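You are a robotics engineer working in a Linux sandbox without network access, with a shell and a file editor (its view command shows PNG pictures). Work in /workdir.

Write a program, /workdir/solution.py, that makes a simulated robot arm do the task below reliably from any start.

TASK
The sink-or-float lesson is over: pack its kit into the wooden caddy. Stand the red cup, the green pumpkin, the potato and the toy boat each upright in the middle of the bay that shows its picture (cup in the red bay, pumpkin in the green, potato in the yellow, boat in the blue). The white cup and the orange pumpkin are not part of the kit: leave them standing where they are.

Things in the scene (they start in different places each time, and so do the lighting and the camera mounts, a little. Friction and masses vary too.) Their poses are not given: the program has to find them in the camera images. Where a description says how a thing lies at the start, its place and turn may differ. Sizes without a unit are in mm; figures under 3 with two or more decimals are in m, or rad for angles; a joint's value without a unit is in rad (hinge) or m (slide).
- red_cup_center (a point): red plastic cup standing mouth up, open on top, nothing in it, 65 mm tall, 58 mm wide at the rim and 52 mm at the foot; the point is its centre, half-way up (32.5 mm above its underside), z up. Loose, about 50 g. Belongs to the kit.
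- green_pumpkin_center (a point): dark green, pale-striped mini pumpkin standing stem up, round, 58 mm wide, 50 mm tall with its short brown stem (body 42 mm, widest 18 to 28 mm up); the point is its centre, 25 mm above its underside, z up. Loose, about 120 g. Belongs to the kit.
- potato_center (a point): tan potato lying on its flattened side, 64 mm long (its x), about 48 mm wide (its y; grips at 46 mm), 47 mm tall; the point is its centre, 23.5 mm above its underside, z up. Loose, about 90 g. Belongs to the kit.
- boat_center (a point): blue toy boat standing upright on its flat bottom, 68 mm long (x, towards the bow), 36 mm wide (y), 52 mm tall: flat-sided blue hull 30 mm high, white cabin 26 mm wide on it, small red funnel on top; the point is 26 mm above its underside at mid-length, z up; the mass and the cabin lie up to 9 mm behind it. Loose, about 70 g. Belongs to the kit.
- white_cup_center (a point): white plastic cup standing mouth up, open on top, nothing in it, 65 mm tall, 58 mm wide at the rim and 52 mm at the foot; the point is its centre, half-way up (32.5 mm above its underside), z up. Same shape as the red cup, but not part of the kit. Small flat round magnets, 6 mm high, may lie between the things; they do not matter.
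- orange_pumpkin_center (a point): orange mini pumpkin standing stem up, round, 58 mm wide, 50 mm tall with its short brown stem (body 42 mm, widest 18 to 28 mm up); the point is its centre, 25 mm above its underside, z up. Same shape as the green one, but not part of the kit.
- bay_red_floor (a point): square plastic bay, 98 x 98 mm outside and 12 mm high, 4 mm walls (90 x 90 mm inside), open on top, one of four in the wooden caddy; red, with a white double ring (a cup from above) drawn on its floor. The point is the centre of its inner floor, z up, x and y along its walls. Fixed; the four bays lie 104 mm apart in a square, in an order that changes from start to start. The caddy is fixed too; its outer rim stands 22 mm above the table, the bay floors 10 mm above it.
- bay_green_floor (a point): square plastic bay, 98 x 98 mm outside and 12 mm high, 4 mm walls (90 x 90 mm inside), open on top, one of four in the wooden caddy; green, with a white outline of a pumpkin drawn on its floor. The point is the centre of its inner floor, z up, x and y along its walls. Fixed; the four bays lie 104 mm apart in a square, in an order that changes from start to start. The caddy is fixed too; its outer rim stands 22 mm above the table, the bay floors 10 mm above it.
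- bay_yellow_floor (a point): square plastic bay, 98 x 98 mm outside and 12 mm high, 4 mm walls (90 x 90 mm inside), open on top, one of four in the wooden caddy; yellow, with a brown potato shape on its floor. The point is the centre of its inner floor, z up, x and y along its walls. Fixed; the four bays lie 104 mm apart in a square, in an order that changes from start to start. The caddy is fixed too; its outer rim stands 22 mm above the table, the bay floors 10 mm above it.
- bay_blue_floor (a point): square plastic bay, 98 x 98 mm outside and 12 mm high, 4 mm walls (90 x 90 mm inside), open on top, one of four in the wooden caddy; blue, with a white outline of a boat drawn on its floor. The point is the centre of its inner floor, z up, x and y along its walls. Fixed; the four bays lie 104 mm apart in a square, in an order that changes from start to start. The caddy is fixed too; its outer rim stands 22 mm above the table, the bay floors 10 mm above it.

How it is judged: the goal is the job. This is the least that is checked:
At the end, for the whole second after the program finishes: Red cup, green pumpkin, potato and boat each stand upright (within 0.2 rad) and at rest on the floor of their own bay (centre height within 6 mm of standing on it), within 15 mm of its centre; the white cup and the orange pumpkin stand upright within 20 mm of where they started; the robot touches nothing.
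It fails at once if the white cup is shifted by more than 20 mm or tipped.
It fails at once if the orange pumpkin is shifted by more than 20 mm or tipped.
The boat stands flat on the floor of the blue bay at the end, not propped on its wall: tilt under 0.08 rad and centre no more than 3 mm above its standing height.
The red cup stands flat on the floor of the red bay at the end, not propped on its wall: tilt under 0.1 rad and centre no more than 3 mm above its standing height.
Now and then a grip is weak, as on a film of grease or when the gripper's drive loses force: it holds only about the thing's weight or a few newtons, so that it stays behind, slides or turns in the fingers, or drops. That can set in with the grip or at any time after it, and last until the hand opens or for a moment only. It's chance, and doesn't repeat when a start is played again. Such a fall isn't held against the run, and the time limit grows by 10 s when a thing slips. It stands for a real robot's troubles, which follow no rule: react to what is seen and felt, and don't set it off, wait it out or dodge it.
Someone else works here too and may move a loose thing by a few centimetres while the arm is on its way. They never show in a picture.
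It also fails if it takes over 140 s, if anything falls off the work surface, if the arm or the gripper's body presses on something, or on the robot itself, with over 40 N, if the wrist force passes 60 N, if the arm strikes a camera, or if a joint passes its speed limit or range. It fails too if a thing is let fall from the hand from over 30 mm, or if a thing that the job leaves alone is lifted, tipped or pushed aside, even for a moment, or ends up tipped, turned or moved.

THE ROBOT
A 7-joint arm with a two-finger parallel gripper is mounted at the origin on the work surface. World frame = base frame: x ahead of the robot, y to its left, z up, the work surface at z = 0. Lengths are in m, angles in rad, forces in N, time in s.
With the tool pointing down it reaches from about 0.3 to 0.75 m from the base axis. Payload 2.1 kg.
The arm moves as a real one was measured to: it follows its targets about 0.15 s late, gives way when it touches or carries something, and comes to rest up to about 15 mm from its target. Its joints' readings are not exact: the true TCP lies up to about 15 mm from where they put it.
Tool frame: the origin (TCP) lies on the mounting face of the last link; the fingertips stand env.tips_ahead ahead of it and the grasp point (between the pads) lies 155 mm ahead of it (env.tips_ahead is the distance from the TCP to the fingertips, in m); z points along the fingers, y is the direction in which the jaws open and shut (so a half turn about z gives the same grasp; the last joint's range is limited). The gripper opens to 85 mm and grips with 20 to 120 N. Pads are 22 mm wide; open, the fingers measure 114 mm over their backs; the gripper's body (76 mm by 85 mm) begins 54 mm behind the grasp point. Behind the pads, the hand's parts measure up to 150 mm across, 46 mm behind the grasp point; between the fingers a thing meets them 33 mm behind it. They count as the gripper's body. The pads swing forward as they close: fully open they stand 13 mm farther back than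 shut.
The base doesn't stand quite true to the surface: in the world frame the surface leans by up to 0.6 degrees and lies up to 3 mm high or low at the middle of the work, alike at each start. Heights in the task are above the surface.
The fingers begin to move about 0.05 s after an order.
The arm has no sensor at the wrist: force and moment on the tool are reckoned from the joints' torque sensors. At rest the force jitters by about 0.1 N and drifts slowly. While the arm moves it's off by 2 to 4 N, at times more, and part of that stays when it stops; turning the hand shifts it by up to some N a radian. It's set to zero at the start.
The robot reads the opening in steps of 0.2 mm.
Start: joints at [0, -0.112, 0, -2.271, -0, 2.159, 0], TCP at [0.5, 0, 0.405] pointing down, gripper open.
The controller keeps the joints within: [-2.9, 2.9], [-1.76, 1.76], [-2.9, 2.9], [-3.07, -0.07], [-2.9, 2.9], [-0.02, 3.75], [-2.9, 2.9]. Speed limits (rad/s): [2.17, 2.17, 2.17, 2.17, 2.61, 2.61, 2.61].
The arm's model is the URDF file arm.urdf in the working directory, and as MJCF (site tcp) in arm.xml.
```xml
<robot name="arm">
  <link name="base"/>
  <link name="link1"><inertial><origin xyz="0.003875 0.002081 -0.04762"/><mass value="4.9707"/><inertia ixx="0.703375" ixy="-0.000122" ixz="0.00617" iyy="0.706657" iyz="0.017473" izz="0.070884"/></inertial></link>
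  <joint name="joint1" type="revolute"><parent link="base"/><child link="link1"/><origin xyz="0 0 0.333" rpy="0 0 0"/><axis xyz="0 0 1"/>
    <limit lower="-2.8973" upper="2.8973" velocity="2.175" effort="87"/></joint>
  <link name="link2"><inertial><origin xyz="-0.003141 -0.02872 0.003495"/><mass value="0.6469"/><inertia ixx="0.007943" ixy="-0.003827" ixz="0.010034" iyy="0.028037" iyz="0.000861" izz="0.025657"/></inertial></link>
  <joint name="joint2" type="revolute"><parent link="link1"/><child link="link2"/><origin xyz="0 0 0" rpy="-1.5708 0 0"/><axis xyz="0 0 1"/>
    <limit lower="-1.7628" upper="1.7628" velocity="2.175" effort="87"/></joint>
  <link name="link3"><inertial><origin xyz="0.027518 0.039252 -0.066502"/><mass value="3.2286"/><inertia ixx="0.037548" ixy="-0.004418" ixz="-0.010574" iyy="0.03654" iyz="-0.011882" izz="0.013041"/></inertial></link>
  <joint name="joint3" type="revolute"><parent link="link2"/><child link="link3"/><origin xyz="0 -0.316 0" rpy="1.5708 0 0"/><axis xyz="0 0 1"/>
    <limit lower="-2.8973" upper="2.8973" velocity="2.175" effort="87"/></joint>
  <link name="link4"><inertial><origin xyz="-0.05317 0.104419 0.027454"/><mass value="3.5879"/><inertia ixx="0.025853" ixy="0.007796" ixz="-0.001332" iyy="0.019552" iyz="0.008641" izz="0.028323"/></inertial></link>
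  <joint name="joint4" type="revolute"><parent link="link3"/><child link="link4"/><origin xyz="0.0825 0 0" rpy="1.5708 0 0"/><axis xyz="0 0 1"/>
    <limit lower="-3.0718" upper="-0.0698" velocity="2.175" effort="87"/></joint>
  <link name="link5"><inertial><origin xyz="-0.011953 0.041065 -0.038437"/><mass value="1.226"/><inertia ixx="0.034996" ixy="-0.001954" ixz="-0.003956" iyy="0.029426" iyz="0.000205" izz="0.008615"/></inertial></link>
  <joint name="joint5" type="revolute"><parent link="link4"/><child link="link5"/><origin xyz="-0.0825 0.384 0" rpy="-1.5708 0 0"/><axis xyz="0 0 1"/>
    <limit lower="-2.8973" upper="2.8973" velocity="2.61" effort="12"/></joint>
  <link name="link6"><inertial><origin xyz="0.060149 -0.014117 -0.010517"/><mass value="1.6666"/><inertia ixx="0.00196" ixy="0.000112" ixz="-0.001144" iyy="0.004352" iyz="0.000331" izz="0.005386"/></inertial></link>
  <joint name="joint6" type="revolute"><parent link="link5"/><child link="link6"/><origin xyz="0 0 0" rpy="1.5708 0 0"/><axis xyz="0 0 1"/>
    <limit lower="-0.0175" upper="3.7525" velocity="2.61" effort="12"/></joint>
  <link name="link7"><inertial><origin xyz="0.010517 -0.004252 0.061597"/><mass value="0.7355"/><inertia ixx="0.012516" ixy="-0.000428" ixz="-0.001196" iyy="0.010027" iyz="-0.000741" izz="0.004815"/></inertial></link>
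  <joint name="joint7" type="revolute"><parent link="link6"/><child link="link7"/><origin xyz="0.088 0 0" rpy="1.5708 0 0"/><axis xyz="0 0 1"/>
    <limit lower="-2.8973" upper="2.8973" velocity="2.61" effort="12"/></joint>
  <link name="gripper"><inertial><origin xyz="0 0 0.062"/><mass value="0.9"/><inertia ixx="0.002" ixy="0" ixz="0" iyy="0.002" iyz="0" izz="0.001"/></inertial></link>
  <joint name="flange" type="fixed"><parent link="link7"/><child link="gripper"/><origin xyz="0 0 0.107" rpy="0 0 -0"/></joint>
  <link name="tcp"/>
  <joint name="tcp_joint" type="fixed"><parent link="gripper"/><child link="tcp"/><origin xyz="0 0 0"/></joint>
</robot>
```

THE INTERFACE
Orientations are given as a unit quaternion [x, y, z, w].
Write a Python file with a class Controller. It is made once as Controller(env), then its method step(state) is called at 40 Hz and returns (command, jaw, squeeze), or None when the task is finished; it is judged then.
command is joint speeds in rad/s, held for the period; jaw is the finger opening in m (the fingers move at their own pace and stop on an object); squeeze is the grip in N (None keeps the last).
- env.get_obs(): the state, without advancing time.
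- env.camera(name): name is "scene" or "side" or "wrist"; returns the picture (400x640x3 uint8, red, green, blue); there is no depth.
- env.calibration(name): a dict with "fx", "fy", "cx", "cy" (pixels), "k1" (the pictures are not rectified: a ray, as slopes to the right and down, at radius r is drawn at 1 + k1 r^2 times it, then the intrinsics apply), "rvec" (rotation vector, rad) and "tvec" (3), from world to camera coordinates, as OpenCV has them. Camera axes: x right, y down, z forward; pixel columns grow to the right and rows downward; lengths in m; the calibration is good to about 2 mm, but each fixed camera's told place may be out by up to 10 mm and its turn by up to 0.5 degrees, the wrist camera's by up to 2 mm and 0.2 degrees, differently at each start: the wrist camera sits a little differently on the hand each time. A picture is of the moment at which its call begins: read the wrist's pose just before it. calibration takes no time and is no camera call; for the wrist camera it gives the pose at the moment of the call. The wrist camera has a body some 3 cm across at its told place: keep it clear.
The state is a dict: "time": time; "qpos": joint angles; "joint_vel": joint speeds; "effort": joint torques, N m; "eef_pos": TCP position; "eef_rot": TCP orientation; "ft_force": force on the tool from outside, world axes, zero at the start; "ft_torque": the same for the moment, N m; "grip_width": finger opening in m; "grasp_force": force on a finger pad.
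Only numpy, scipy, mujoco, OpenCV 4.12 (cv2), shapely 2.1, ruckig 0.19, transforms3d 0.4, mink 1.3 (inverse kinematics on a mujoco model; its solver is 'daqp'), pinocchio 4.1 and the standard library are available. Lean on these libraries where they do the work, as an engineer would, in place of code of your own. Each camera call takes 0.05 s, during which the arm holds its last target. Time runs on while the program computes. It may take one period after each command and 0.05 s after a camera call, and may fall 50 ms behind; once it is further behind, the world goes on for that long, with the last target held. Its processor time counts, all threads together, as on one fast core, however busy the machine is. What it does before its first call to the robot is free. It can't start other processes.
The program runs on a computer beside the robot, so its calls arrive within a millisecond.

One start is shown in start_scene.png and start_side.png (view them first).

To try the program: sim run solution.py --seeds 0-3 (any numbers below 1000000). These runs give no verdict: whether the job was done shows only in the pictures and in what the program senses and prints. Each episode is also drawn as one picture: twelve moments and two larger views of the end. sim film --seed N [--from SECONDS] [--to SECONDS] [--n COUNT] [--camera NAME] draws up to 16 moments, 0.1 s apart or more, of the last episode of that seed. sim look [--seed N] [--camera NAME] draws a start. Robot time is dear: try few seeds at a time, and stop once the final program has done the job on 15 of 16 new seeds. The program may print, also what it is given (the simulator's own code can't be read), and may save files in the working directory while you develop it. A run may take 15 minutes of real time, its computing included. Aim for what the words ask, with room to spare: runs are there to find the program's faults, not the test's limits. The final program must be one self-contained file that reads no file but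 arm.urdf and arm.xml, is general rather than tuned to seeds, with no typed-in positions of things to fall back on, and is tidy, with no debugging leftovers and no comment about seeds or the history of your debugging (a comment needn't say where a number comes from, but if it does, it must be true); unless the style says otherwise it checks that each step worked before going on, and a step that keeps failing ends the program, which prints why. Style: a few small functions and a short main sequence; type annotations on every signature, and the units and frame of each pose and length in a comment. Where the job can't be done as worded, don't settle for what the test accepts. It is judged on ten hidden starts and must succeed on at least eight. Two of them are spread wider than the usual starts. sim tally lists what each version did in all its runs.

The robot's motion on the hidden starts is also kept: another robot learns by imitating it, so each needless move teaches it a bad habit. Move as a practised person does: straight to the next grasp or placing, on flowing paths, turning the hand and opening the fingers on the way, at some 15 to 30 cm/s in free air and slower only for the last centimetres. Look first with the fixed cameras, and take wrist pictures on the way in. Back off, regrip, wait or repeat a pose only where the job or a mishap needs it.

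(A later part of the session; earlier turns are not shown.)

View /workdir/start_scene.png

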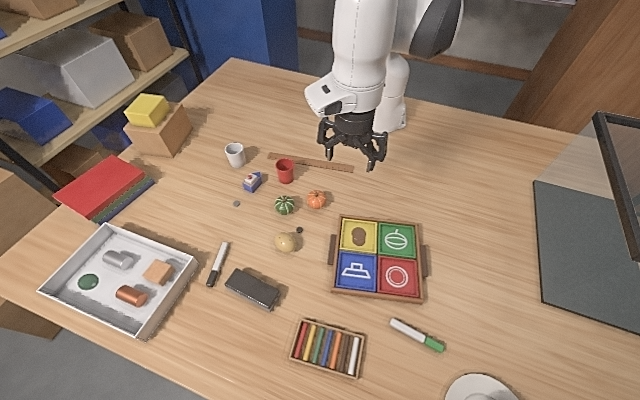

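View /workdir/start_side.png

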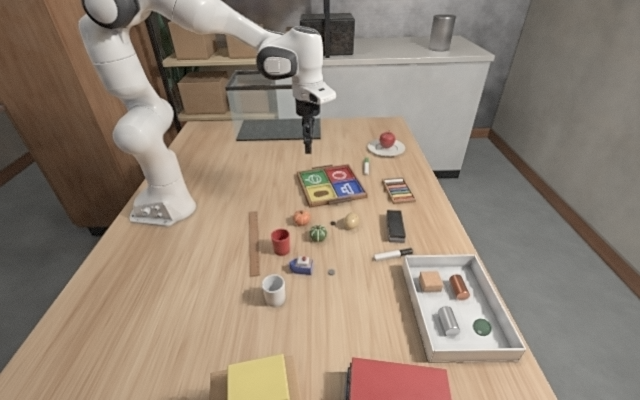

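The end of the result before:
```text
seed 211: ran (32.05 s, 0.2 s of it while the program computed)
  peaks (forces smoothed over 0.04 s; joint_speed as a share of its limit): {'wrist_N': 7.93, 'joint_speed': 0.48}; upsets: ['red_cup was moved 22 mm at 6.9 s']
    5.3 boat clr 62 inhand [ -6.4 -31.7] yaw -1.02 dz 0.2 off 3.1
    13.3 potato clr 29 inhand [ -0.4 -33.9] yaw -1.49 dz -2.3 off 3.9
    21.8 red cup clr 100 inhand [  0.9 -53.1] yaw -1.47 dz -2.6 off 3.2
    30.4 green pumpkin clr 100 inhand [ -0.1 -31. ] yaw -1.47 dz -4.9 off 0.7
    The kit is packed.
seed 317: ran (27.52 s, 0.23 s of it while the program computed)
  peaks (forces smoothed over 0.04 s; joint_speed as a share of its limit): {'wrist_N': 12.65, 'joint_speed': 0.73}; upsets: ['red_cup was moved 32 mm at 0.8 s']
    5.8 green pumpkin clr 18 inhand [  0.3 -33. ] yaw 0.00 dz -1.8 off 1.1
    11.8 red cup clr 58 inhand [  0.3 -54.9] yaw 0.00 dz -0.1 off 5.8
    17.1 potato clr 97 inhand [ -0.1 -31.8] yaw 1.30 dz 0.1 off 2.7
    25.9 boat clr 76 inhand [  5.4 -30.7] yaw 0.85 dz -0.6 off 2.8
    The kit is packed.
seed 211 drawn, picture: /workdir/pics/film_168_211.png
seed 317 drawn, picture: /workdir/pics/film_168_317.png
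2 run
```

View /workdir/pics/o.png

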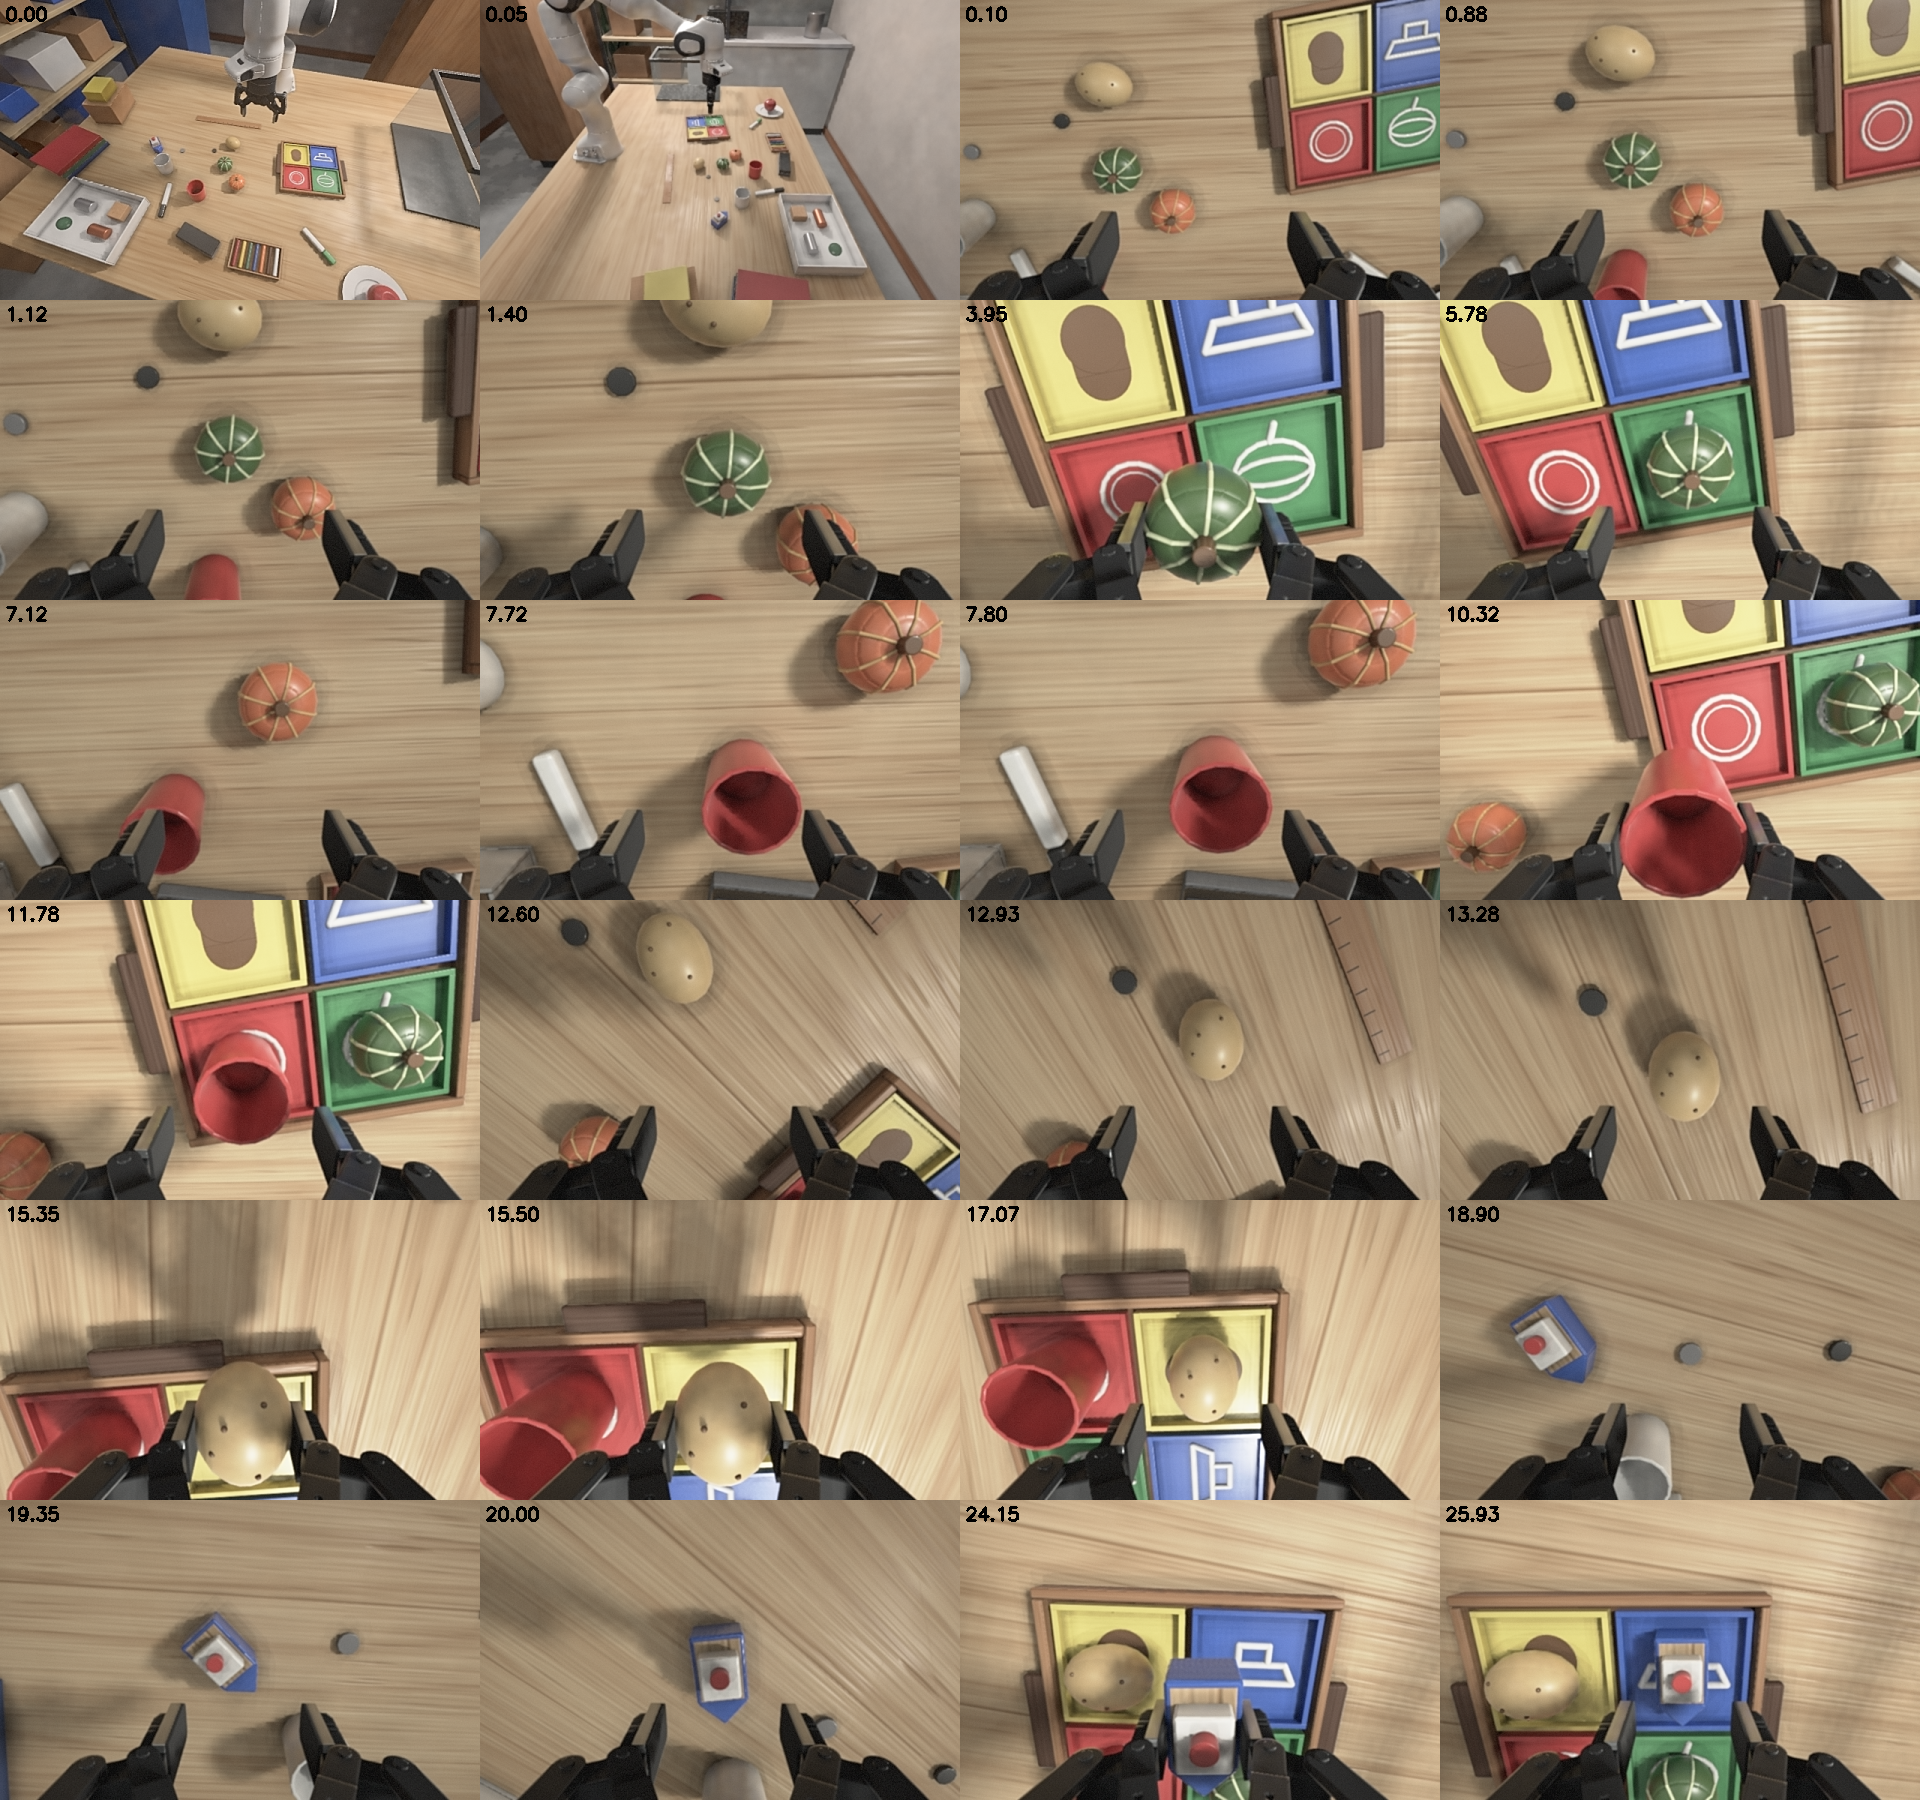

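```bash
cd /workdir; md5sum solution.py; timeout 3500 sim run solution.py --seeds 230-237 | tee f1.txt | grep -v -e printed: -e drawn
```

```text
57b9ca42f5f54f9cf90cf3ac14e2b30c  solution.py
seed 230: ran (32.3 s, 0.25 s of it while the program computed)
  peaks (forces smoothed over 0.04 s; joint_speed as a share of its limit): {'wrist_N': 9.68, 'joint_speed': 0.5}
    The kit is packed.
seed 231: ran (28.07 s, 0.27 s of it while the program computed)
  peaks (forces smoothed over 0.04 s; joint_speed as a share of its limit): {'wrist_N': 9.72, 'joint_speed': 0.39}; upsets: ['red_cup was moved 26 mm at 0.9 s']
    The kit is packed.
seed 232: ran (33.19 s, 0.29 s of it while the program computed)
  peaks (forces smoothed over 0.04 s; joint_speed as a share of its limit): {'wrist_N': 11.12, 'joint_speed': 0.5}
    The kit is packed.
seed 233: ran (30.82 s, 0.29 s of it while the program computed)
  peaks (forces smoothed over 0.04 s; joint_speed as a share of its limit): {'wrist_N': 9.22, 'joint_speed': 0.42}
    The kit is packed.
seed 234: ran (25.2 s, 0.23 s of it while the program computed)
  peaks (forces smoothed over 0.04 s; joint_speed as a share of its limit): {'wrist_N': 13.25, 'joint_speed': 0.73}; upsets: ['red_cup was moved 15 mm at 1.0 s']
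    The kit is packed.
seed 235: ran (30.77 s, 0.2 s of it while the program computed)
  peaks (forces smoothed over 0.04 s; joint_speed as a share of its limit): {'wrist_N': 9.94, 'joint_speed': 0.36}; upsets: ['red_cup was moved 34 mm at 0.7 s']
    The kit is packed.
seed 236: ran (26.09 s, 0.19 s of it while the program computed)
  peaks (forces smoothed over 0.04 s; joint_speed as a share of its limit): {'wrist_N': 8.03, 'joint_speed': 0.66}
    The kit is packed.
seed 237: ran (28.54 s, 0.24 s of it while the program computed)
  peaks (forces smoothed over 0.04 s; joint_speed as a share of its limit): {'wrist_N': 11.64, 'joint_speed': 0.49}; upsets: ['red_cup was moved 26 mm at 1.0 s']
    The kit is packed.
8 run
```

```bash
cd /workdir; timeout 3500 sim run solution.py --seeds 238-245 | tee f2.txt | grep -v -e printed: -e drawn; python - <<'E'
import cv2,re,numpy as np
for k in(1,2):
    A=[]
    for s,f in re.findall(r'seed (\d+) drawn, picture: (\S+)',open(f'f{k}.txt').read()):
        im=cv2.imread(f);a=im[:225,:300];b=im[450:675,900:]
        A.append(cv2.putText(np.hstack([np.vstack([a,b]),im[675:,:600]]),s,(310,50),0,1,(0,0,255),2))
    cv2.imwrite(f'pics/end{k}.png',np.vstack([np.hstack(A[i:i+2]) for i in range(0,8,2)]))
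E
```

View /workdir/pics/end1.png

View /workdir/pics/end2.png

```text
seed 238: ran (30.03 s, 0.26 s of it while the program computed)
  peaks (forces smoothed over 0.04 s; joint_speed as a share of its limit): {'wrist_N': 9.83, 'joint_speed': 0.46}
    The kit is packed.
seed 239: ran (28.97 s, 0.24 s of it while the program computed)
  peaks (forces smoothed over 0.04 s; joint_speed as a share of its limit): {'wrist_N': 11.01, 'joint_speed': 0.61}; upsets: ['red_cup was moved 24 mm at 6.5 s']
    The kit is packed.
seed 240: ran (25.51 s, 0.21 s of it while the program computed)
  peaks (forces smoothed over 0.04 s; joint_speed as a share of its limit): {'wrist_N': 12.85, 'joint_speed': 0.52}
    The kit is packed.
seed 241: ran (31.27 s, 0.23 s of it while the program computed)
  peaks (forces smoothed over 0.04 s; joint_speed as a share of its limit): {'wrist_N': 10.96, 'joint_speed': 0.57}
    The kit is packed.
seed 242: ran (38.72 s, 0.17 s of it while the program computed)
  peaks (forces smoothed over 0.04 s; joint_speed as a share of its limit): {'wrist_N': 8.71, 'joint_speed': 0.61}; upsets: ['red_cup was moved 24 mm at 0.8 s']
    At 8.8 s the green pumpkin slipped out of the fingers.
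    At 11.6 s the green pumpkin slipped out of the fingers.
    The kit is packed.
seed 243: ran (32.42 s, 0.19 s of it while the program computed)
  peaks (forces smoothed over 0.04 s; joint_speed as a share of its limit): {'wrist_N': 7.87, 'joint_speed': 0.39}
    The kit is packed.
seed 244: ran (25.67 s, 0.24 s of it while the program computed)
  peaks (forces smoothed over 0.04 s; joint_speed as a share of its limit): {'wrist_N': 8.29, 'joint_speed': 0.51}
    The kit is packed.
seed 245: ran (30.91 s, 0.28 s of it while the program computed)
  peaks (forces smoothed over 0.04 s; joint_speed as a share of its limit): {'wrist_N': 10.98, 'joint_speed': 0.27}; upsets: ['red_cup was moved 32 mm at 1.1 s']
    The kit is packed.
8 run
```

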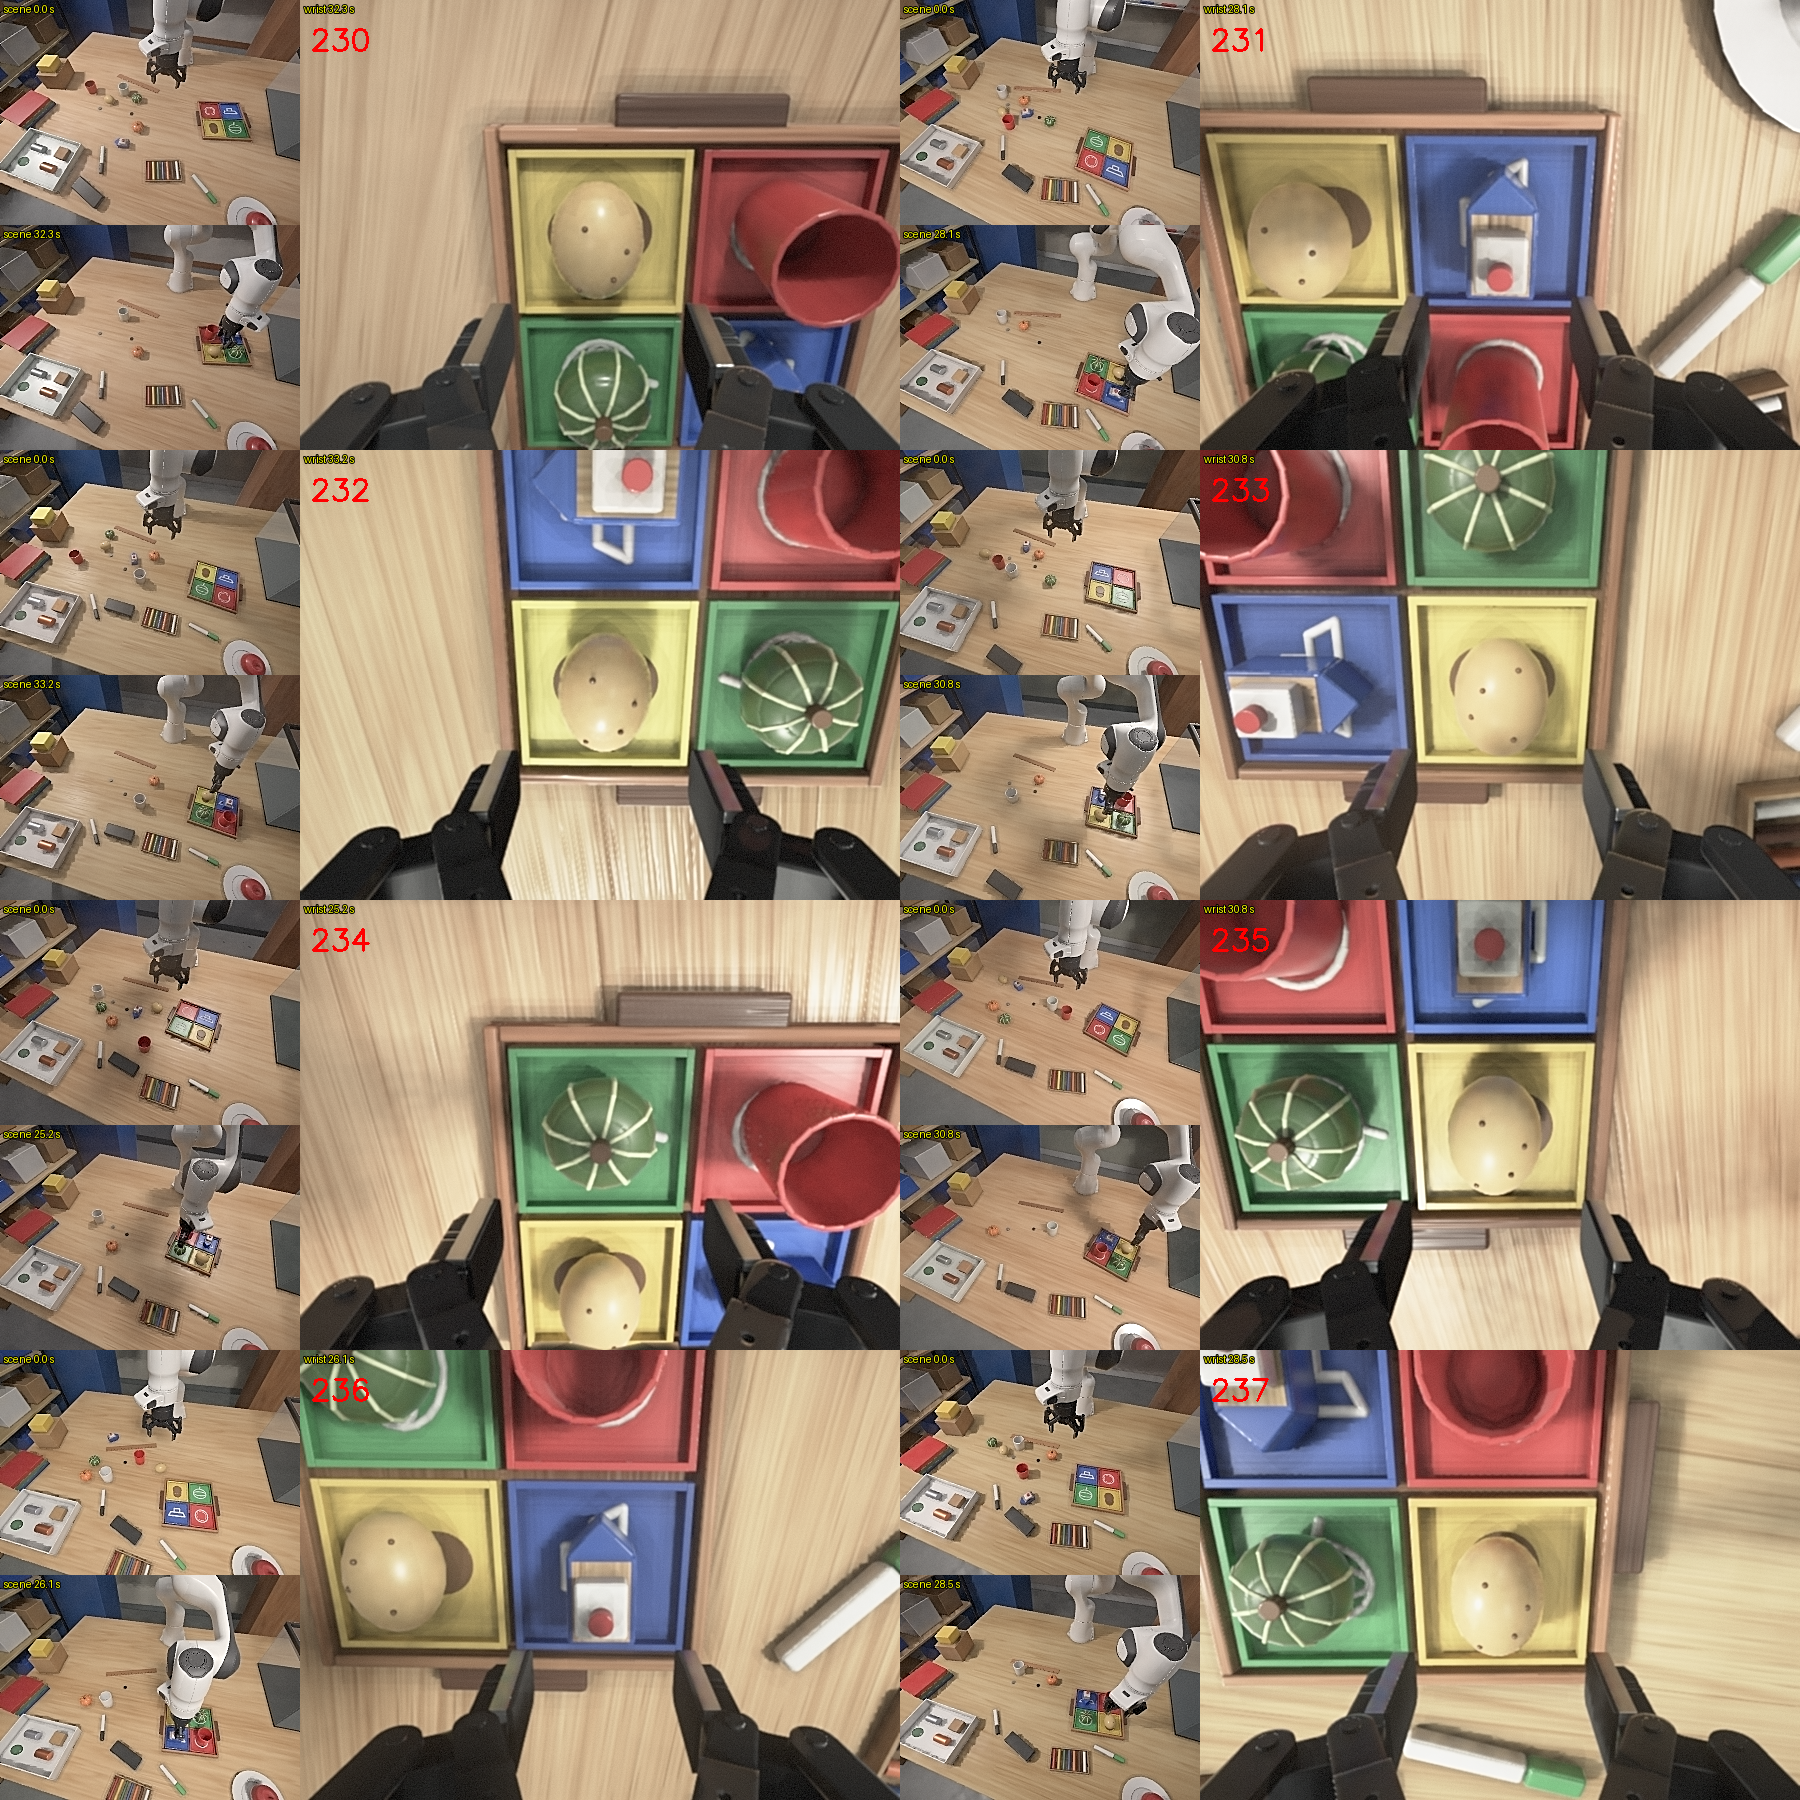

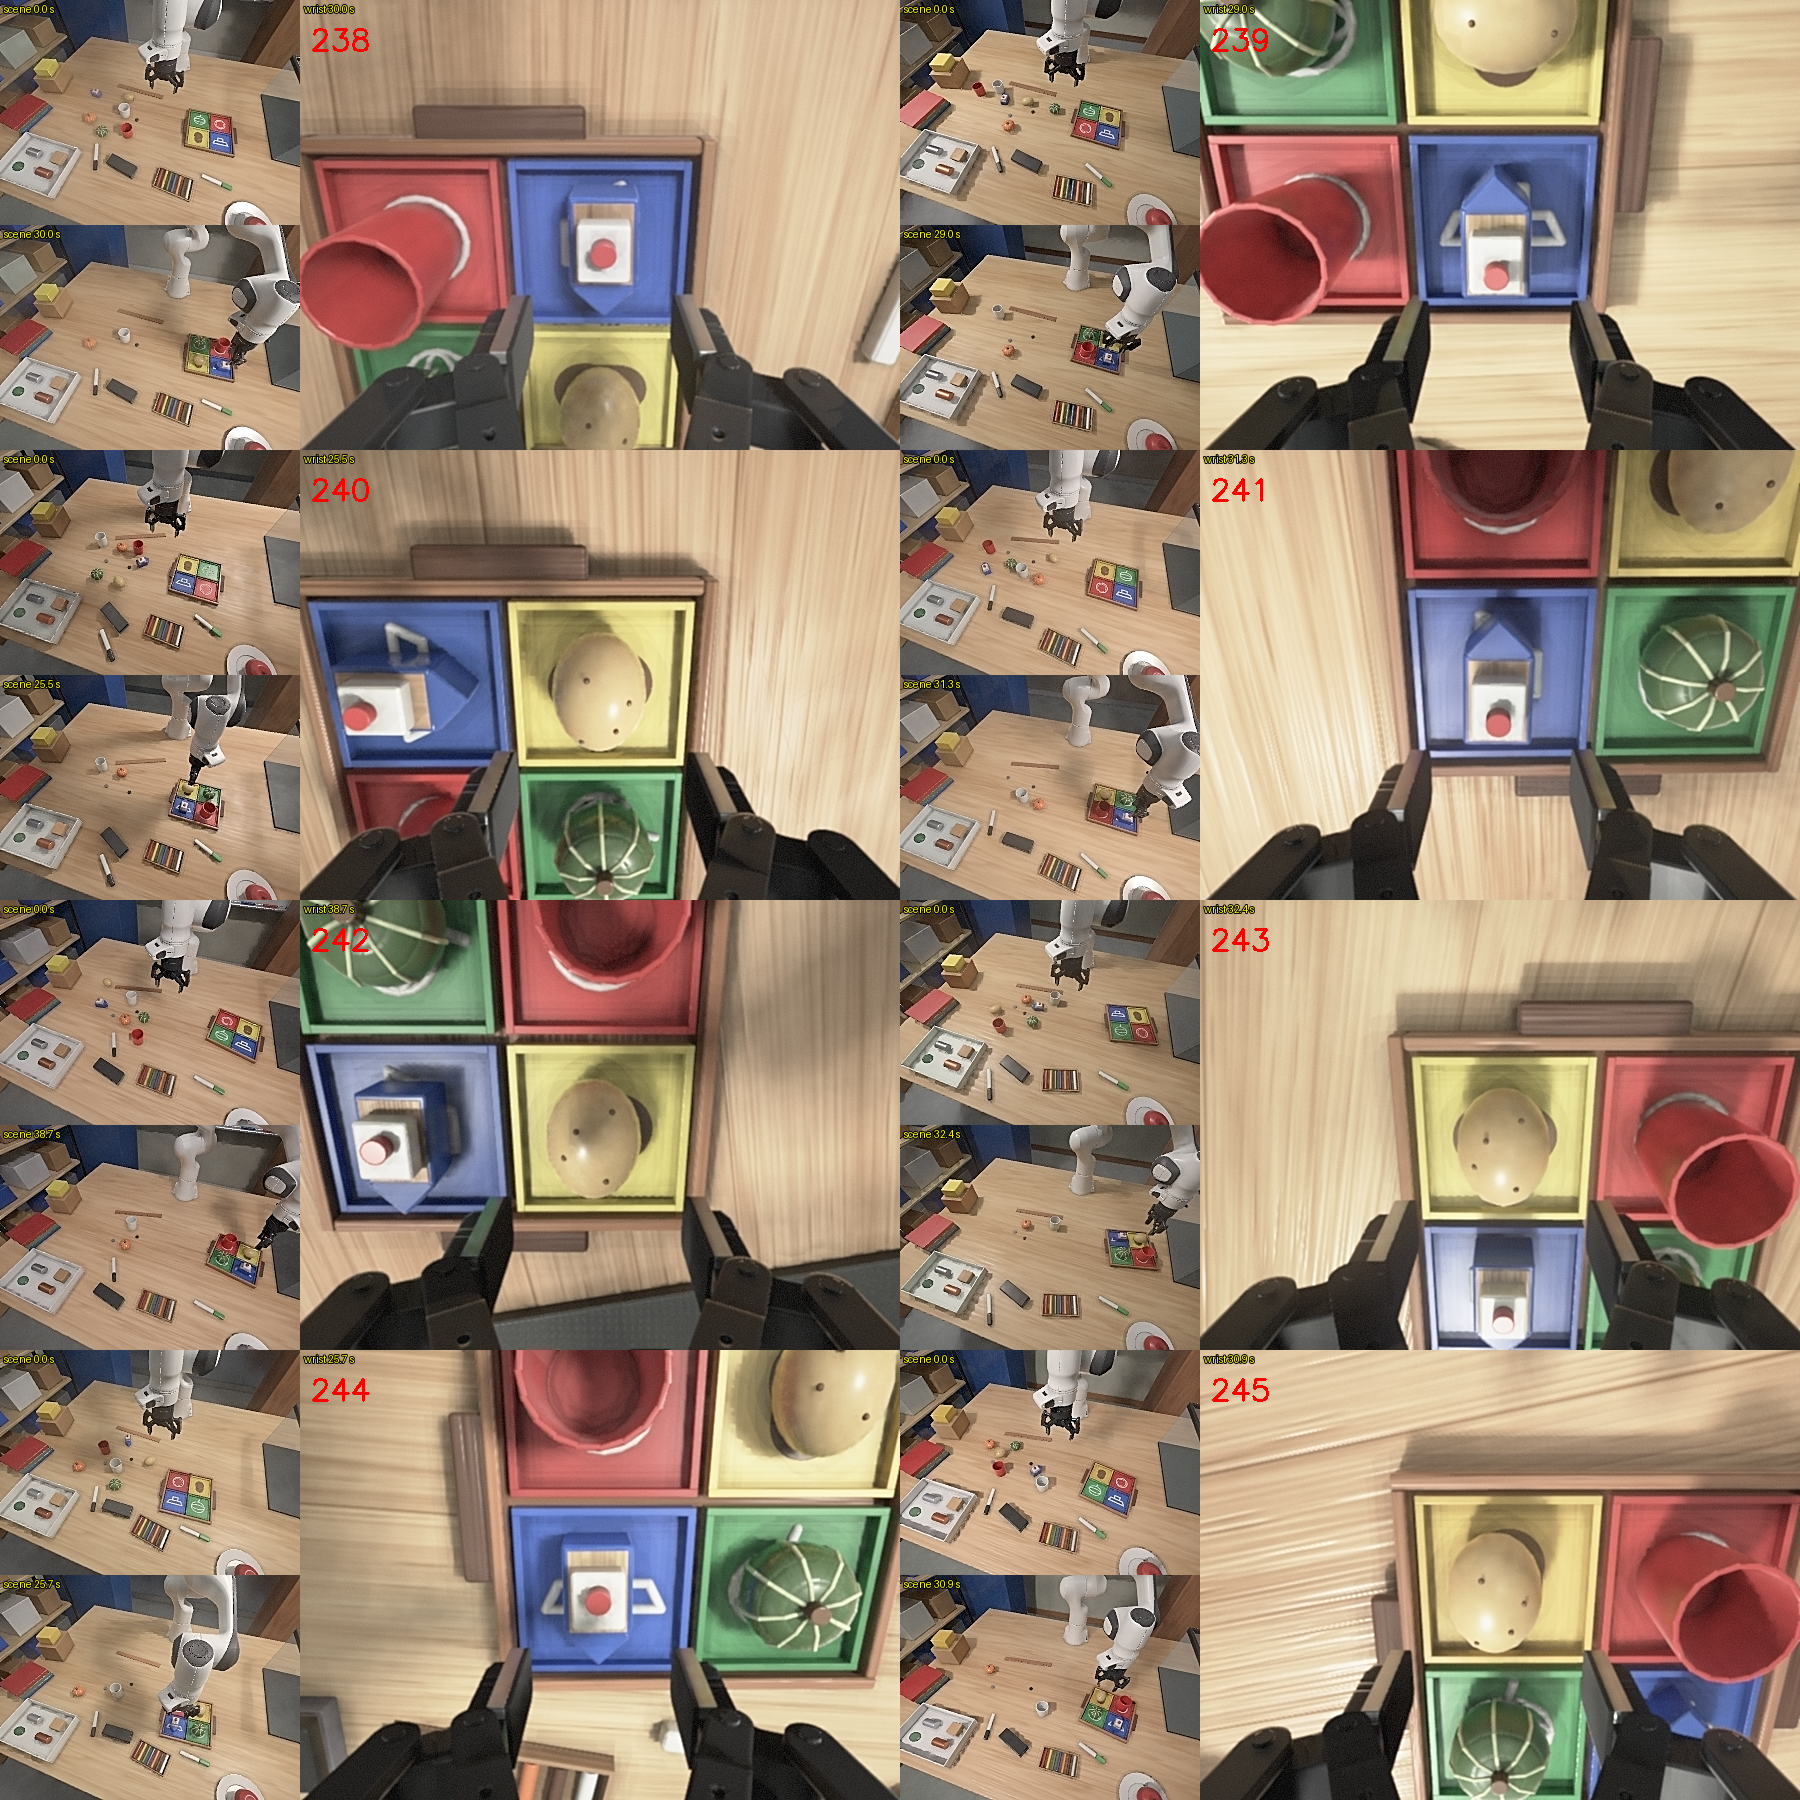

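```bash
cd /workdir; sim tally | tail -40; md5sum solution.py; sim film --seed 242 --from 8 --to 14.5 --n 16 --camera wrist
```

```text
versions 1-7: 126 runs
version 8, dev.py: 8 runs, on seeds 10-17; peak wrist force 10 N, highest fall 0 mm, largest shift of a thing to be left alone 0 mm
version 9, dev.py: 4 runs, on seeds 17-20; peak wrist force 12 N, highest fall 0 mm, largest shift of a thing to be left alone 0 mm
version 10, dev.py: 4 runs, on seeds 18,103,129,132; peak wrist force 13 N, highest fall 0 mm, largest shift of a thing to be left alone 0 mm
version 11, dev.py: 2 runs, on seeds 21-22; peak wrist force 10 N, highest fall 20 mm, largest shift of a thing to be left alone 0 mm
version 12, solution.py: 8 runs, on seeds 200-207; peak wrist force 22 N, highest fall 2 mm, largest shift of a thing to be left alone 0 mm
version 13, dev.py: 1 runs, on seeds 206; peak wrist force 14 N, highest fall 0 mm, largest shift of a thing to be left alone 0 mm
version 14, dev.py: 2 runs, on seeds 103,206; peak wrist force 15 N, highest fall 0 mm, largest shift of a thing to be left alone 0 mm
version 15, solution.py: 8 runs, on seeds 210-217; peak wrist force 13 N, highest fall 0 mm, largest shift of a thing to be left alone 0 mm
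version 16, solution.py: 2 runs, on seeds 211,214; peak wrist force 13 N, highest fall 0 mm, largest shift of a thing to be left alone 3 mm
version 17, dev.py: 1 runs, on seeds 211; peak wrist force 10 N, highest fall 0 mm, largest shift of a thing to be left alone 12 mm
version 18, dev.py: 2 runs, on seeds 211,317; peak wrist force 13 N, highest fall 0 mm, largest shift of a thing to be left alone 0 mm
version 19, solution.py as it stands: 16 runs, on seeds 230-245; peak wrist force 13 N, highest fall 0 mm, largest shift of a thing to be left alone 1 mm
57b9ca42f5f54f9cf90cf3ac14e2b30c  solution.py
picture: /workdir/pics/part_1_242.png
```

View /workdir/pics/part_1_242.png

```bash
cd /workdir; sim tally --help; sim tally | head -5; grep -i -e shift -e alone f1.txt f2.txt
```

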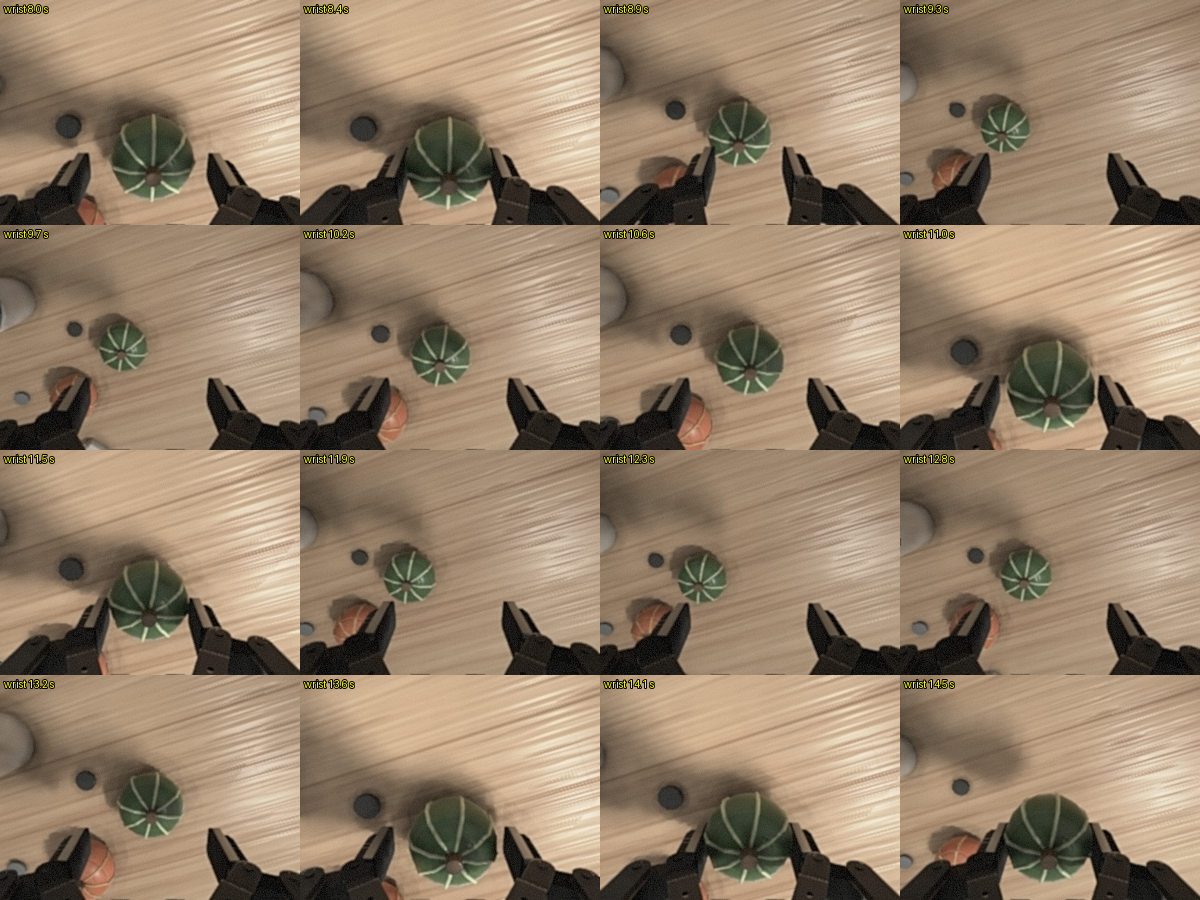

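```text
usage: sim tally [-h] [program]

positional arguments:
  program

options:
  -h, --help  show this help message and exit
versions 1-7: 126 runs
version 8, dev.py: 8 runs, on seeds 10-17; peak wrist force 10 N, highest fall 0 mm, largest shift of a thing to be left alone 0 mm
version 9, dev.py: 4 runs, on seeds 17-20; peak wrist force 12 N, highest fall 0 mm, largest shift of a thing to be left alone 0 mm
version 10, dev.py: 4 runs, on seeds 18,103,129,132; peak wrist force 13 N, highest fall 0 mm, largest shift of a thing to be left alone 0 mm
version 11, dev.py: 2 runs, on seeds 21-22; peak wrist force 10 N, highest fall 20 mm, largest shift of a thing to be left alone 0 mm
```

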